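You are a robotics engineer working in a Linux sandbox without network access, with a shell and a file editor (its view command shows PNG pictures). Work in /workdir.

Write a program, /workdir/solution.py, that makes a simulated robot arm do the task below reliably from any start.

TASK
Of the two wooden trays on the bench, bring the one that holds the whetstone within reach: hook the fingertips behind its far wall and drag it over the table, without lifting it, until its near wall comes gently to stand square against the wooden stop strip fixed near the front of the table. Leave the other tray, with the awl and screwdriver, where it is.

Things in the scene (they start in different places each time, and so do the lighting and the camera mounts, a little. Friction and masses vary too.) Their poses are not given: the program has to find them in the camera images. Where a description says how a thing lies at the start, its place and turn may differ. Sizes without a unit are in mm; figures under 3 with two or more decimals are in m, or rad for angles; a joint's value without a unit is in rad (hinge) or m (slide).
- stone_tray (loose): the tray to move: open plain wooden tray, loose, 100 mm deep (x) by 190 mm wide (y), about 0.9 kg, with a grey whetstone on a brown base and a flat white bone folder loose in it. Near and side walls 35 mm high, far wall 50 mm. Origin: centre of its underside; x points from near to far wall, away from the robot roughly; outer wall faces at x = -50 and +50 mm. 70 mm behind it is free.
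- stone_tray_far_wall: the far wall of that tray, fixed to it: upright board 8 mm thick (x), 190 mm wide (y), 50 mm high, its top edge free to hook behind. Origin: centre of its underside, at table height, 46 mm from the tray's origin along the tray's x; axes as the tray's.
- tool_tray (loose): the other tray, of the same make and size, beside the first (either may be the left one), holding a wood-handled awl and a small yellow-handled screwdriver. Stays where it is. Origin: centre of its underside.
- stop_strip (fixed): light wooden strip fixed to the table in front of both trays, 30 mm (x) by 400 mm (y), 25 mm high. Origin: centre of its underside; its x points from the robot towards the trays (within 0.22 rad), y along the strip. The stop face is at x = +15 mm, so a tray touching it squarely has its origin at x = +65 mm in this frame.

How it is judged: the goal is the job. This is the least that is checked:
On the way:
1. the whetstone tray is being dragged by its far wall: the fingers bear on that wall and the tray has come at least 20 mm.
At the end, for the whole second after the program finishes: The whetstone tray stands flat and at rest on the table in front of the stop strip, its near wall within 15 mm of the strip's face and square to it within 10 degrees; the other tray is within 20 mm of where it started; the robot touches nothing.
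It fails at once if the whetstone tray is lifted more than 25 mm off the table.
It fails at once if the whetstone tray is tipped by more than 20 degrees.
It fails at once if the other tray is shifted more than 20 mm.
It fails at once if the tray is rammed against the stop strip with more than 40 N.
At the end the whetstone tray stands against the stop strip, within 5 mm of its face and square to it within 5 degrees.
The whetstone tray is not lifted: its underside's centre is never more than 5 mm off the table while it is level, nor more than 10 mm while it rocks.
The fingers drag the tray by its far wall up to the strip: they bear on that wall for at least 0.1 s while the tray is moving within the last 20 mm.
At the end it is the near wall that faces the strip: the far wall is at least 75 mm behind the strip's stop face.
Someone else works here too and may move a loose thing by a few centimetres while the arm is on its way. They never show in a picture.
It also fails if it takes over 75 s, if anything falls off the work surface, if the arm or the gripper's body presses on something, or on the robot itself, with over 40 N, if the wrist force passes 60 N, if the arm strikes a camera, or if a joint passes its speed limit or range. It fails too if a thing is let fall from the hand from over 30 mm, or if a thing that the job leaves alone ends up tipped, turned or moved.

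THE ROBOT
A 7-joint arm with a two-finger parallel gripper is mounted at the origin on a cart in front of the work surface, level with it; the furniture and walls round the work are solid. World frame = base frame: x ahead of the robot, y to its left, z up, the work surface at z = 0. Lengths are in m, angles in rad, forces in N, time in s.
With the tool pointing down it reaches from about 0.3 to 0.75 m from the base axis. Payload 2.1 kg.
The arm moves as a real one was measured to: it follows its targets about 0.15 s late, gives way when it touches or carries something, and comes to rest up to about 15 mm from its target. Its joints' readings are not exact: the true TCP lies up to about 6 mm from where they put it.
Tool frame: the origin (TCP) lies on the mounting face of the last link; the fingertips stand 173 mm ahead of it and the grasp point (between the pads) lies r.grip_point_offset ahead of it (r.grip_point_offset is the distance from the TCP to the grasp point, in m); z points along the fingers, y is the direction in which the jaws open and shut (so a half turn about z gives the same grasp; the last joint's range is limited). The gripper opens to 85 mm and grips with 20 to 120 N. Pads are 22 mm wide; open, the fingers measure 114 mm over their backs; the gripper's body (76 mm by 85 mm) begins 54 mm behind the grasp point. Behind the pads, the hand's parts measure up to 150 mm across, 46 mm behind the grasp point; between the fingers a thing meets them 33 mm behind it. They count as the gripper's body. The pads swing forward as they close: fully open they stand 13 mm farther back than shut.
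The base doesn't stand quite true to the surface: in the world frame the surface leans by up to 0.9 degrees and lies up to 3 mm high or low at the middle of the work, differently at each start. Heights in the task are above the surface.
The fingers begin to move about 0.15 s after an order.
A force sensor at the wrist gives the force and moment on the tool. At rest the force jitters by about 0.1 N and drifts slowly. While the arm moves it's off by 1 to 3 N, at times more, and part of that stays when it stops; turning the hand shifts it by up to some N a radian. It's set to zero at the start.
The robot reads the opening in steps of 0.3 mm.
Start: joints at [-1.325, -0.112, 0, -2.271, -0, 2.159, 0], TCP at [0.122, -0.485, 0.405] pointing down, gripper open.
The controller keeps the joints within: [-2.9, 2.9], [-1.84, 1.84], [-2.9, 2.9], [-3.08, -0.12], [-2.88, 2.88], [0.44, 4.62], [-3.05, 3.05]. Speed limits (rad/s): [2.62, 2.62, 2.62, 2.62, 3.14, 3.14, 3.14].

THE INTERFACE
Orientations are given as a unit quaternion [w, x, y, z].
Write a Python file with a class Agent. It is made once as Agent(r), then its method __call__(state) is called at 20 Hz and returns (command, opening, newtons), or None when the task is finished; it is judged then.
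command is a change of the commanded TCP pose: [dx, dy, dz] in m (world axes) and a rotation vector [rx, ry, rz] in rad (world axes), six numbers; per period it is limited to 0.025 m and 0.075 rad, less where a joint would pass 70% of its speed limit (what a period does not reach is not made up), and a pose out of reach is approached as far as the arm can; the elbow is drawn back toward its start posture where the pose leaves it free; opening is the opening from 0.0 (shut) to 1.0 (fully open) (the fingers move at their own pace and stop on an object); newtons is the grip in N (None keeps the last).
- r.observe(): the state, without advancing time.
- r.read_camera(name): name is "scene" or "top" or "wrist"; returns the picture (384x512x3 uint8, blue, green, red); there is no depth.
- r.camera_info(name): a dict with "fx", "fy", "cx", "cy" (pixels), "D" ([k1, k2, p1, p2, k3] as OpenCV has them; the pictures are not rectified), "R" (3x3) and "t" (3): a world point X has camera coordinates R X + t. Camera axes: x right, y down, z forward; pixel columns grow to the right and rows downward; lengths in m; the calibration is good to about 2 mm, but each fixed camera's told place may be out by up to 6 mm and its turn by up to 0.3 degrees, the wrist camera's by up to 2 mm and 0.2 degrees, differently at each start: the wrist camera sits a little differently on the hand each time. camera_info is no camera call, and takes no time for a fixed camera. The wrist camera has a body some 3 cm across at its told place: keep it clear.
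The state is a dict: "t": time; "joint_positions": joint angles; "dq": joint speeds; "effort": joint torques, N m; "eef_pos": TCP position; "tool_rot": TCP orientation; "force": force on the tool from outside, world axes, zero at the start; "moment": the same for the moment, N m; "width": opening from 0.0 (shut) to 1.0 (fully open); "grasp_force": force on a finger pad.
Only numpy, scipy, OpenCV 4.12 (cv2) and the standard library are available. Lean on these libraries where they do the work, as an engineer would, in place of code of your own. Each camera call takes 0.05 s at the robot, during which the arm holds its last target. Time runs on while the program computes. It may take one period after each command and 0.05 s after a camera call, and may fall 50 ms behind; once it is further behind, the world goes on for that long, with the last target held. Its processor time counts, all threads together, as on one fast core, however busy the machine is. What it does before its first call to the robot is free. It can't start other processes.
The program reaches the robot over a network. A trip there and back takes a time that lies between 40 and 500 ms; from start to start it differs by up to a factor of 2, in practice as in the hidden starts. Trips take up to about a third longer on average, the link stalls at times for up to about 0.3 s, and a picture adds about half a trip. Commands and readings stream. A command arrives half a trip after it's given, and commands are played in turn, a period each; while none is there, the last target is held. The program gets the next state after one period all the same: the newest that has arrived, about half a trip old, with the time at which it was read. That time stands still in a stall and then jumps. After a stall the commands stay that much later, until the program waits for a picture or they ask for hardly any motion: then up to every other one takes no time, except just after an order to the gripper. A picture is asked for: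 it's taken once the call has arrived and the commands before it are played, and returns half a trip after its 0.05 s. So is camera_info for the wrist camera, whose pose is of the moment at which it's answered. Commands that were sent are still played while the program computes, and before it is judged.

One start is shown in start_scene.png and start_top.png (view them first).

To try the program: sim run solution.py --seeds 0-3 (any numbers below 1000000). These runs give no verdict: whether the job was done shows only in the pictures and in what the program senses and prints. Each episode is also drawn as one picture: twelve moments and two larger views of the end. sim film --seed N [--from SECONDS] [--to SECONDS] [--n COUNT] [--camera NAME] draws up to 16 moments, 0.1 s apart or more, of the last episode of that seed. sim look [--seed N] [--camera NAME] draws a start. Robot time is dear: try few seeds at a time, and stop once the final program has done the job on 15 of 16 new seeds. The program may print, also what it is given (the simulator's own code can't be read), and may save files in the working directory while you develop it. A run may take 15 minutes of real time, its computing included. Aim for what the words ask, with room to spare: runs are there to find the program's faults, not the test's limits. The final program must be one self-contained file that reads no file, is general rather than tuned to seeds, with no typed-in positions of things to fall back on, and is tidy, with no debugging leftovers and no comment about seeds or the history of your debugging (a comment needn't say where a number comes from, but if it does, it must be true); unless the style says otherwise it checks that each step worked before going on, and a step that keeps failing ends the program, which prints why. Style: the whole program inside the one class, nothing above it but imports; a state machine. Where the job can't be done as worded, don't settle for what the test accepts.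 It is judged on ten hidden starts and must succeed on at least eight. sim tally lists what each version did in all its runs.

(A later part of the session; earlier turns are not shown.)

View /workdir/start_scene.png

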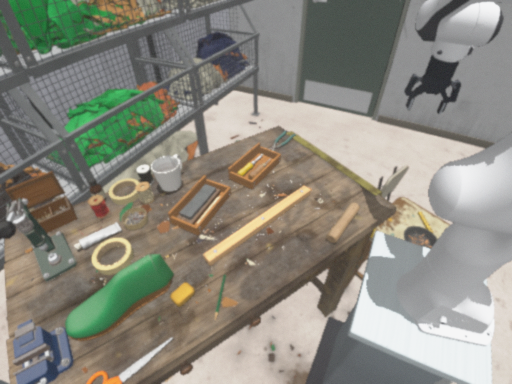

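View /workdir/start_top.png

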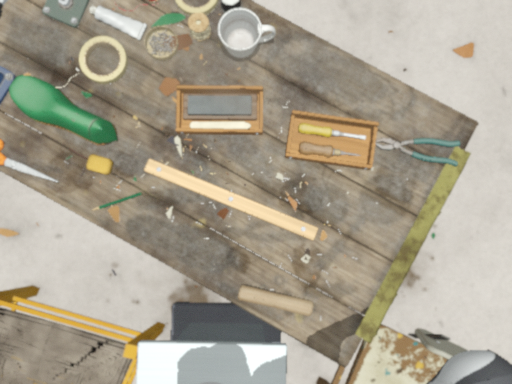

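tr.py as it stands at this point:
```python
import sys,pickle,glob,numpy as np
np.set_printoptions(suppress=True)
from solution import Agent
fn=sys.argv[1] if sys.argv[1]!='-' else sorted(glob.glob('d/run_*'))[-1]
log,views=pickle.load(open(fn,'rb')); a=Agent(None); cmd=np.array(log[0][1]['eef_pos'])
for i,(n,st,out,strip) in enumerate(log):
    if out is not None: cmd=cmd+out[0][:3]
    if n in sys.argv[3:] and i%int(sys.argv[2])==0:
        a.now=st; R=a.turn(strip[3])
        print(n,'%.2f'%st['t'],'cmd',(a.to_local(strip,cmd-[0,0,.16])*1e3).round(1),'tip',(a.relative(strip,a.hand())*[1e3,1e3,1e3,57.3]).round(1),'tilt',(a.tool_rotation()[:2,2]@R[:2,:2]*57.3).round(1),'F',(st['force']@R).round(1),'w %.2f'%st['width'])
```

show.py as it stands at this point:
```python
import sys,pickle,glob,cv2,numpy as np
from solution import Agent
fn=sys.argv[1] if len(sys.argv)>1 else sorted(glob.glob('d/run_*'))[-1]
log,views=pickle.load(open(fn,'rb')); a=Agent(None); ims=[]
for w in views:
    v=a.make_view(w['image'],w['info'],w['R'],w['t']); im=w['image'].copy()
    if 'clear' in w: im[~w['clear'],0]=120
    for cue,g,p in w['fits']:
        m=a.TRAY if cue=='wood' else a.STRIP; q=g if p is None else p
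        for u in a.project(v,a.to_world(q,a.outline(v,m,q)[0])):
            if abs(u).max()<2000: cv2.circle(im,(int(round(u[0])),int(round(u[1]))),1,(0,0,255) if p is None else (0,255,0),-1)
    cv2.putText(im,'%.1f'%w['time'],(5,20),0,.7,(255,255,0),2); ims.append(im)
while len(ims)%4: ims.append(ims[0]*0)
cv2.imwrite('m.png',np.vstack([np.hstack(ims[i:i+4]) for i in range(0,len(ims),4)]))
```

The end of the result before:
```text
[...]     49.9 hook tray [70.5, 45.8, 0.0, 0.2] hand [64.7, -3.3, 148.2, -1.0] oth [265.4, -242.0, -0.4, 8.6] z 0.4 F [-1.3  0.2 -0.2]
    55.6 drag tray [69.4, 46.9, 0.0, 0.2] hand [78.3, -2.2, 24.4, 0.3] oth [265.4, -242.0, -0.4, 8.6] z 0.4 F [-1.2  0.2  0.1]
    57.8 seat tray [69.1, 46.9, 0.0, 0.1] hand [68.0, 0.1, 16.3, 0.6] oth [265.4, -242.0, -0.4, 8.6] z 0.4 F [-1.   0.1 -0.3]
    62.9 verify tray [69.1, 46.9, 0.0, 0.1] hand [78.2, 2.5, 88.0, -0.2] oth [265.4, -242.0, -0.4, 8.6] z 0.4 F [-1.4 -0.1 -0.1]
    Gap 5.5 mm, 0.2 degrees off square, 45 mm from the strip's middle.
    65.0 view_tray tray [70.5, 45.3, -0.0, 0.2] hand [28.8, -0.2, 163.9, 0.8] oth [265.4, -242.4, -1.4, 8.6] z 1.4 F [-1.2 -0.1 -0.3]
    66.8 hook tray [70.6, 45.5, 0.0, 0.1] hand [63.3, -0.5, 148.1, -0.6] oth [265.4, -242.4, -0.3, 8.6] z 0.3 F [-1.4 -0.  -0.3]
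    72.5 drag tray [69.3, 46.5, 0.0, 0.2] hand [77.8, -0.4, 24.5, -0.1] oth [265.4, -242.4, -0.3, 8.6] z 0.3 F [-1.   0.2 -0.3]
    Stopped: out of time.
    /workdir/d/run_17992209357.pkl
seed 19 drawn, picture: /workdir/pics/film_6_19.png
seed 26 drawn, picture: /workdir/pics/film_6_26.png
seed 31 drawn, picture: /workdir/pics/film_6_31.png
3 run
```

```bash
cd /workdir; python3 tr.py d/run_17992209357.pkl 3 seat | head -32; python3 tr.py d/run_17992208456.pkl 3 seat | head -24;  python3 tr.py d/run_17992208904.pkl 5 slide; python3 show.py d/run_17992209357.pkl; python3 -c "
import cv2;m=cv2.imread('m.png');cv2.imwrite('m.png',m[:384*4])"
```

View /workdir/m.png

View /workdir/pics/film_6_31.png

```text
seat 23.77 cmd [132.1  30.7  27.5] tip [138.   30.1  22.5  -0. ] tilt [ 0.  -0.2] F [ 0.5 -0.2 -1.2] w 1.00
seat 23.93 cmd [130.3  30.7  27.6] tip [138.   30.1  22.5  -0. ] tilt [ 0.  -0.2] F [ 0.4 -0.2 -1.3] w 1.00
seat 24.07 cmd [128.5  30.6  27.6] tip [138.   30.1  22.5  -0. ] tilt [-0.  -0.2] F [ 0.5 -0.1 -1.2] w 1.00
seat 24.23 cmd [126.7  30.6  27.6] tip [138.   30.1  22.5  -0. ] tilt [-0.  -0.2] F [ 0.5 -0.1 -1.2] w 1.00
seat 24.38 cmd [124.9  30.6  27.7] tip [137.8  30.   22.5  -0.1] tilt [ 0.  -0.2] F [ 0.8 -0.  -1. ] w 1.00
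seat 24.52 cmd [123.1  30.5  27.7] tip [136.7  29.8  22.5  -0.2] tilt [ 0.  -0.2] F [ 0.6  0.2 -1. ] w 1.00
seat 24.68 cmd [121.3  30.5  27.7] tip [135.   29.5  22.4  -0.2] tilt [ 0.  -0.2] F [ 0.6 -0.1 -0.8] w 1.00
seat 24.82 cmd [119.5  30.5  27.8] tip [133.1  29.4  22.4  -0.2] tilt [ 0.  -0.2] F [ 0.4 -0.1 -1.3] w 1.00
seat 24.97 cmd [117.7  30.4  27.8] tip [131.3  29.2  22.4  -0.3] tilt [ 0.  -0.2] F [ 0.6 -0.1 -1.2] w 1.00
seat 25.13 cmd [115.9  30.4  27.8] tip [129.6  29.1  22.4  -0.3] tilt [ 0.  -0.2] F [ 1.7 -0.2 -2.8] w 1.00
seat 25.27 cmd [114.1  30.4  27.9] tip [129.6  29.1  22.4  -0.3] tilt [ 0.2 -0.1] F [ 2.4  0.1 -2.2] w 1.00
seat 25.42 cmd [112.3  30.3  27.9] tip [129.5  29.2  22.5  -0.3] tilt [ 0.4 -0. ] F [ 3.  -0.3 -2.1] w 1.00
seat 25.58 cmd [110.5  30.3  27.9] tip [129.4  29.2  22.6  -0.3] tilt [0.6 0.1] F [ 4.3 -0.3 -2.5] w 1.00
seat 25.73 cmd [108.7  30.3  28. ] tip [129.3  29.2  22.8  -0.3] tilt [0.8 0.1] F [ 5.1 -0.2 -2.5] w 1.00
seat 25.88 cmd [106.9  30.2  28. ] tip [129.1  29.2  23.2  -0.3] tilt [1.  0.2] F [ 6.2 -0.3 -2.4] w 1.00
seat 26.02 cmd [112.   30.2  28. ] tip [128.9  29.2  23.8  -0.4] tilt [1.2 0.3] F [ 7.1 -0.6 -2.2] w 1.00
seat 26.18 cmd [119.7  30.1  28. ] tip [128.7  29.2  24.5  -0.4] tilt [1.4 0.4] F [ 7.8 -1.  -1.7] w 1.00
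seat 26.32 cmd [127.3  30.1  28. ] tip [128.4  29.1  25.1  -0.4] tilt [1.5 0.4] F [ 8.8 -0.8 -1.5] w 1.00
seat 26.46 cmd [134.3  30.1  28. ] tip [128.2  29.1  25.7  -0.4] tilt [1.7 0.5] F [ 9.1 -0.9 -1.1] w 1.00
seat 26.62 cmd [134.9  30.   28. ] tip [128.4  29.2  26.   -0.4] tilt [1.7 0.5] F [ 7.  -1.4 -2. ] w 1.00
seat 26.78 cmd [134.9  30.   28. ] tip [128.8  29.3  26.3  -0.4] tilt [1.8 0.5] F [ 2.5 -1.5 -3.1] w 1.00
seat 26.93 cmd [134.9  30.   28.5] tip [130.9  30.1  27.8  -0.4] tilt [1.9 0.6] F [-1.1 -0.3 -0.1] w 1.00
seat 27.47 cmd [134.9  30.   37.9] tip [135.9  30.3  29.8  -0.6] tilt [1.9 0.6] F [-1.3 -0.4 -0.4] w 1.00
seat 27.63 cmd [134.9  30.   49.8] tip [136.1  30.3  29.9  -0.6] tilt [1.9 0.6] F [-1.3 -0.5 -0.3] w 1.00
seat 27.78 cmd [134.9  30.   61.6] tip [136.1  30.3  29.9  -0.6] tilt [1.9 0.6] F [-1.3 -0.7 -0.2] w 1.00
seat 27.93 cmd [134.9  30.   73.5] tip [136.4  30.5  30.1  -0.6] tilt [1.9 0.6] F [-1.3 -0.6 -0.4] w 1.00
seat 28.08 cmd [134.9  30.   84.8] tip [139.5  31.7  33.2  -0.6] tilt [2.  0.6] F [-1.  -0.2 -0.6] w 1.00
seat 28.23 cmd [134.9  30.   87.4] tip [142.6  33.   42.5  -0.6] tilt [2.  0.6] F [-1.  -0.3 -0.1] w 1.00
seat 28.38 cmd [134.9  30.   87.4] tip [143.3  33.4  56.   -0.6] tilt [2.  0.7] F [-1.4  0.1 -0.4] w 1.00
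seat 28.53 cmd [134.9  30.   87.4] tip [143.2  33.5  69.2  -0.6] tilt [2.  0.7] F [-1.4 -0.8 -0.2] w 1.00
seat 41.03 cmd [132.1  63.8  20.7] tip [136.   63.   16.8   0.1] tilt [-0.3  0. ] F [-0.9 -0.3 -0. ] w 1.00
seat 41.18 cmd [130.4  63.8  21.1] tip [136.   63.   16.8   0.1] tilt [-0.3  0. ] F [-0.9 -0.2 -0.2] w 1.00
seat 19.58 cmd [132.3 -51.8  27.8] tip [139.1 -53.1  21.8   0.5] tilt [-0.1 -0.5] F [ 1.2  0.3 -1.8] w 1.00
seat 20.39 cmd [130.6 -51.9  27.8] tip [137.7 -53.5  22.6  -0. ] tilt [-0.1 -0.5] F [ 1.6 -0.5 -1.6] w 1.00
seat 20.52 cmd [128.8 -52.   27.8] tip [137.7 -53.5  22.6  -0. ] tilt [-0.1 -0.5] F [ 1.6 -0.4 -1.5] w 1.00
seat 20.69 cmd [127.  -52.1  27.8] tip [137.7 -53.5  22.6  -0. ] tilt [-0.1 -0.5] F [ 1.5 -0.5 -1.5] w 1.00
seat 20.82 cmd [125.2 -52.2  27.9] tip [137.6 -53.5  22.6  -0. ] tilt [-0.1 -0.5] F [ 2.  -0.5 -1.6] w 1.00
seat 20.98 cmd [123.4 -52.3  27.9] tip [137.  -53.5  22.6  -0.2] tilt [-0.  -0.5] F [ 2.2 -0.3 -1.6] w 1.00
seat 21.12 cmd [121.7 -52.4  27.9] tip [135.8 -53.6  22.6  -0.3] tilt [ 0.  -0.5] F [ 2.2  0.3 -1.5] w 1.00
seat 21.29 cmd [119.9 -52.5  27.9] tip [133.9 -53.6  22.6  -0.4] tilt [ 0.1 -0.5] F [ 2.   0.3 -1.8] w 1.00
seat 21.43 cmd [118.1 -52.6  28. ] tip [132.1 -53.7  22.6  -0.4] tilt [ 0.1 -0.5] F [ 2.1  0.2 -1.6] w 1.00
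seat 21.58 cmd [116.3 -52.7  28. ] tip [130.3 -53.7  22.6  -0.4] tilt [ 0.  -0.5] F [ 2.3  0.1 -2. ] w 1.00
seat 21.73 cmd [114.5 -52.8  28. ] tip [128.5 -53.8  22.6  -0.5] tilt [ 0.  -0.5] F [ 2.4  0.2 -1.8] w 1.00
seat 21.88 cmd [112.7 -52.9  28. ] tip [126.7 -54.   22.6  -0.5] tilt [ 0.  -0.5] F [ 2.2  0.6 -2. ] w 1.00
seat 22.02 cmd [110.9 -53.   28.1] tip [125.  -54.1  22.6  -0.5] tilt [ 0.  -0.5] F [ 2.4  0.1 -1.5] w 1.00
seat 22.18 cmd [109.1 -53.1  28.1] tip [123.2 -54.2  22.5  -0.5] tilt [ 0.  -0.4] F [ 2.3  0.5 -2.2] w 1.00
seat 22.34 cmd [107.3 -53.2  28.1] tip [123.1 -54.1  22.6  -0.6] tilt [ 0.3 -0.4] F [ 4.3 -0.1 -2.7] w 1.00
seat 22.49 cmd [105.6 -53.3  28.1] tip [123.2 -54.1  22.7  -0.6] tilt [ 0.6 -0.3] F [ 5.5 -0.2 -2.5] w 1.00
seat 22.62 cmd [108.  -53.3  28.2] tip [123.2 -54.   22.9  -0.6] tilt [ 0.8 -0.3] F [ 6.2 -0.4 -2.9] w 1.00
seat 22.78 cmd [115.7 -53.4  28.2] tip [123.1 -53.9  23.3  -0.6] tilt [ 1.  -0.2] F [ 7.4 -0.5 -2.7] w 1.00
seat 22.93 cmd [123.3 -53.5  28.2] tip [123.1 -53.8  23.7  -0.6] tilt [ 1.2 -0.2] F [ 8.3 -0.4 -2.5] w 1.00
seat 23.09 cmd [130.9 -53.6  28.2] tip [123.  -53.7  24.3  -0.6] tilt [ 1.5 -0.1] F [ 8.6 -0.3 -2.6] w 1.00
seat 23.22 cmd [133.5 -53.6  28.2] tip [123.  -53.6  24.5  -0.6] tilt [ 1.5 -0.1] F [ 7.9 -0.3 -2.5] w 1.00
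seat 23.39 cmd [133.5 -53.6  28.2] tip [123.5 -53.5  24.8  -0.7] tilt [ 1.5 -0.1] F [ 3.1  0.  -3.5] w 1.00
seat 23.53 cmd [133.5 -53.6  28.2] tip [126.1 -53.4  26.7  -0.7] tilt [ 1.8 -0. ] F [ 0.   0.2 -0.5] w 1.00
seat 24.08 cmd [133.5 -53.6  34.3] tip [134.  -53.3  29.6  -0.7] tilt [1.8 0. ] F [-0.2  0.5 -0.3] w 1.00
slide 17.90 cmd [159.4 282.2  51.3] tip [163.  283.1  54.1  99.8] tilt [0.  0.1] F [-4.4 -2.6  5.5] w 0.07
slide 18.14 cmd [150.2 277.9  50.7] tip [163.  283.1  54.1  99.8] tilt [0.  0.1] F [-4.5 -2.5  5.7] w 0.07
slide 18.38 cmd [141.  273.7  50. ] tip [163.  283.1  54.1  99.5] tilt [-0.   0.1] F [-3.3 -1.7  6.7] w 0.07
slide 18.66 cmd [139.2 272.9  49.9] tip [162.2 281.9  53.9  97.7] tilt [0.3 0.3] F [ 2.3 -0.1  5.8] w 0.07
slide 18.90 cmd [139.1 272.4  49.8] tip [157.4 278.5  53.8  94.6] tilt [0.7 0.4] F [3.5 0.4 6.3] w 0.07
slide 19.60 cmd [136.8 263.1  49.6] tip [149.6 274.8  53.7  91.9] tilt [0.8 0.3] F [2.8 0.2 5.7] w 0.07
slide 19.84 cmd [134.3 253.4  49.2] tip [149.6 274.8  53.7  91.9] tilt [0.8 0.3] F [3.  0.3 5.6] w 0.07
slide 20.09 cmd [131.9 243.7  48.9] tip [148.3 272.5  53.6  91.4] tilt [0.7 0.4] F [2.3 2.7 5.4] w 0.07
slide 20.33 cmd [129.5 234.   48.6] tip [144.3 264.7  53.5  90.7] tilt [0.5 0.3] F [1.4 3.6 6.5] w 0.07
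slide 20.58 cmd [127.2 224.7  48.3] tip [140.7 255.4  53.3  90. ] tilt [0.4 0.1] F [0.6 3.8 6.2] w 0.07
slide 20.84 cmd [127.1 224.2  48.3] tip [137.7 245.5  53.2  89.2] tilt [0.3 0.1] F [0.7 3.7 6.6] w 0.07
slide 21.51 cmd [127.2 222.2  48.3] tip [133.3 230.8  53.   88.1] tilt [ 0.1 -0.1] F [1.5 2.9 6.2] w 0.07
slide 21.75 cmd [127.6 212.1  48.1] tip [133.3 230.8  53.   88.1] tilt [ 0.1 -0.1] F [1.4 2.9 6.2] w 0.07
slide 22.01 cmd [128.1 202.   48. ] tip [133.3 230.8  52.9  88.1] tilt [ 0.1 -0.1] F [1.3 3.9 6.3] w 0.07
slide 22.26 cmd [128.6 191.8  47.8] tip [132.7 224.8  52.9  88.2] tilt [-0.  -0.1] F [-0.3  4.5  7. ] w 0.07
slide 22.51 cmd [129.1 181.7  47.7] tip [132.6 212.9  52.7  88.6] tilt [-0.2 -0.1] F [-0.4  3.6  6.8] w 0.07
slide 22.76 cmd [129.5 173.6  47.5] tip [132.7 203.3  52.6  89. ] tilt [-0.2 -0.1] F [-0.3  4.2  7.1] w 0.07
slide 23.01 cmd [129.5 173.6  47.5] tip [133.  193.3  52.5  89.4] tilt [-0.3 -0.1] F [-0.6  4.2  7.3] w 0.07
slide 23.66 cmd [129.5 173.6  47.5] tip [133.4 179.9  52.4  90. ] tilt [-0.3 -0.1] F [0.  3.2 7.1] w 0.07
slide 23.93 cmd [129.5 173.6  47.5] tip [133.4 179.9  52.4  90. ] tilt [-0.3 -0.1] F [-0.1  3.   7.1] w 0.07
slide 24.18 cmd [129.5 173.6  48.1] tip [132.  178.8  51.1  90. ] tilt [-0.5 -0.1] F [3.9 1.  3. ] w 0.17
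slide 24.43 cmd [129.5 173.6  65.2] tip [130.6 175.4  49.   90. ] tilt [-0.6 -0.2] F [1.7 0.9 0. ] w 0.22
slide 24.68 cmd [129.5 173.6  84.3] tip [130.6 175.4  49.   90. ] tilt [-0.6 -0.2] F [1.9 1.  0.2] w 0.22
slide 24.92 cmd [129.5 173.6  86.8] tip [131.6 175.7  51.   90. ] tilt [-0.4 -0.1] F [-0.5 -0.2 -0.9] w 0.22
Exception ignored on flushing sys.stdout:
BrokenPipeError: [Errno 32] Broken pipe
```

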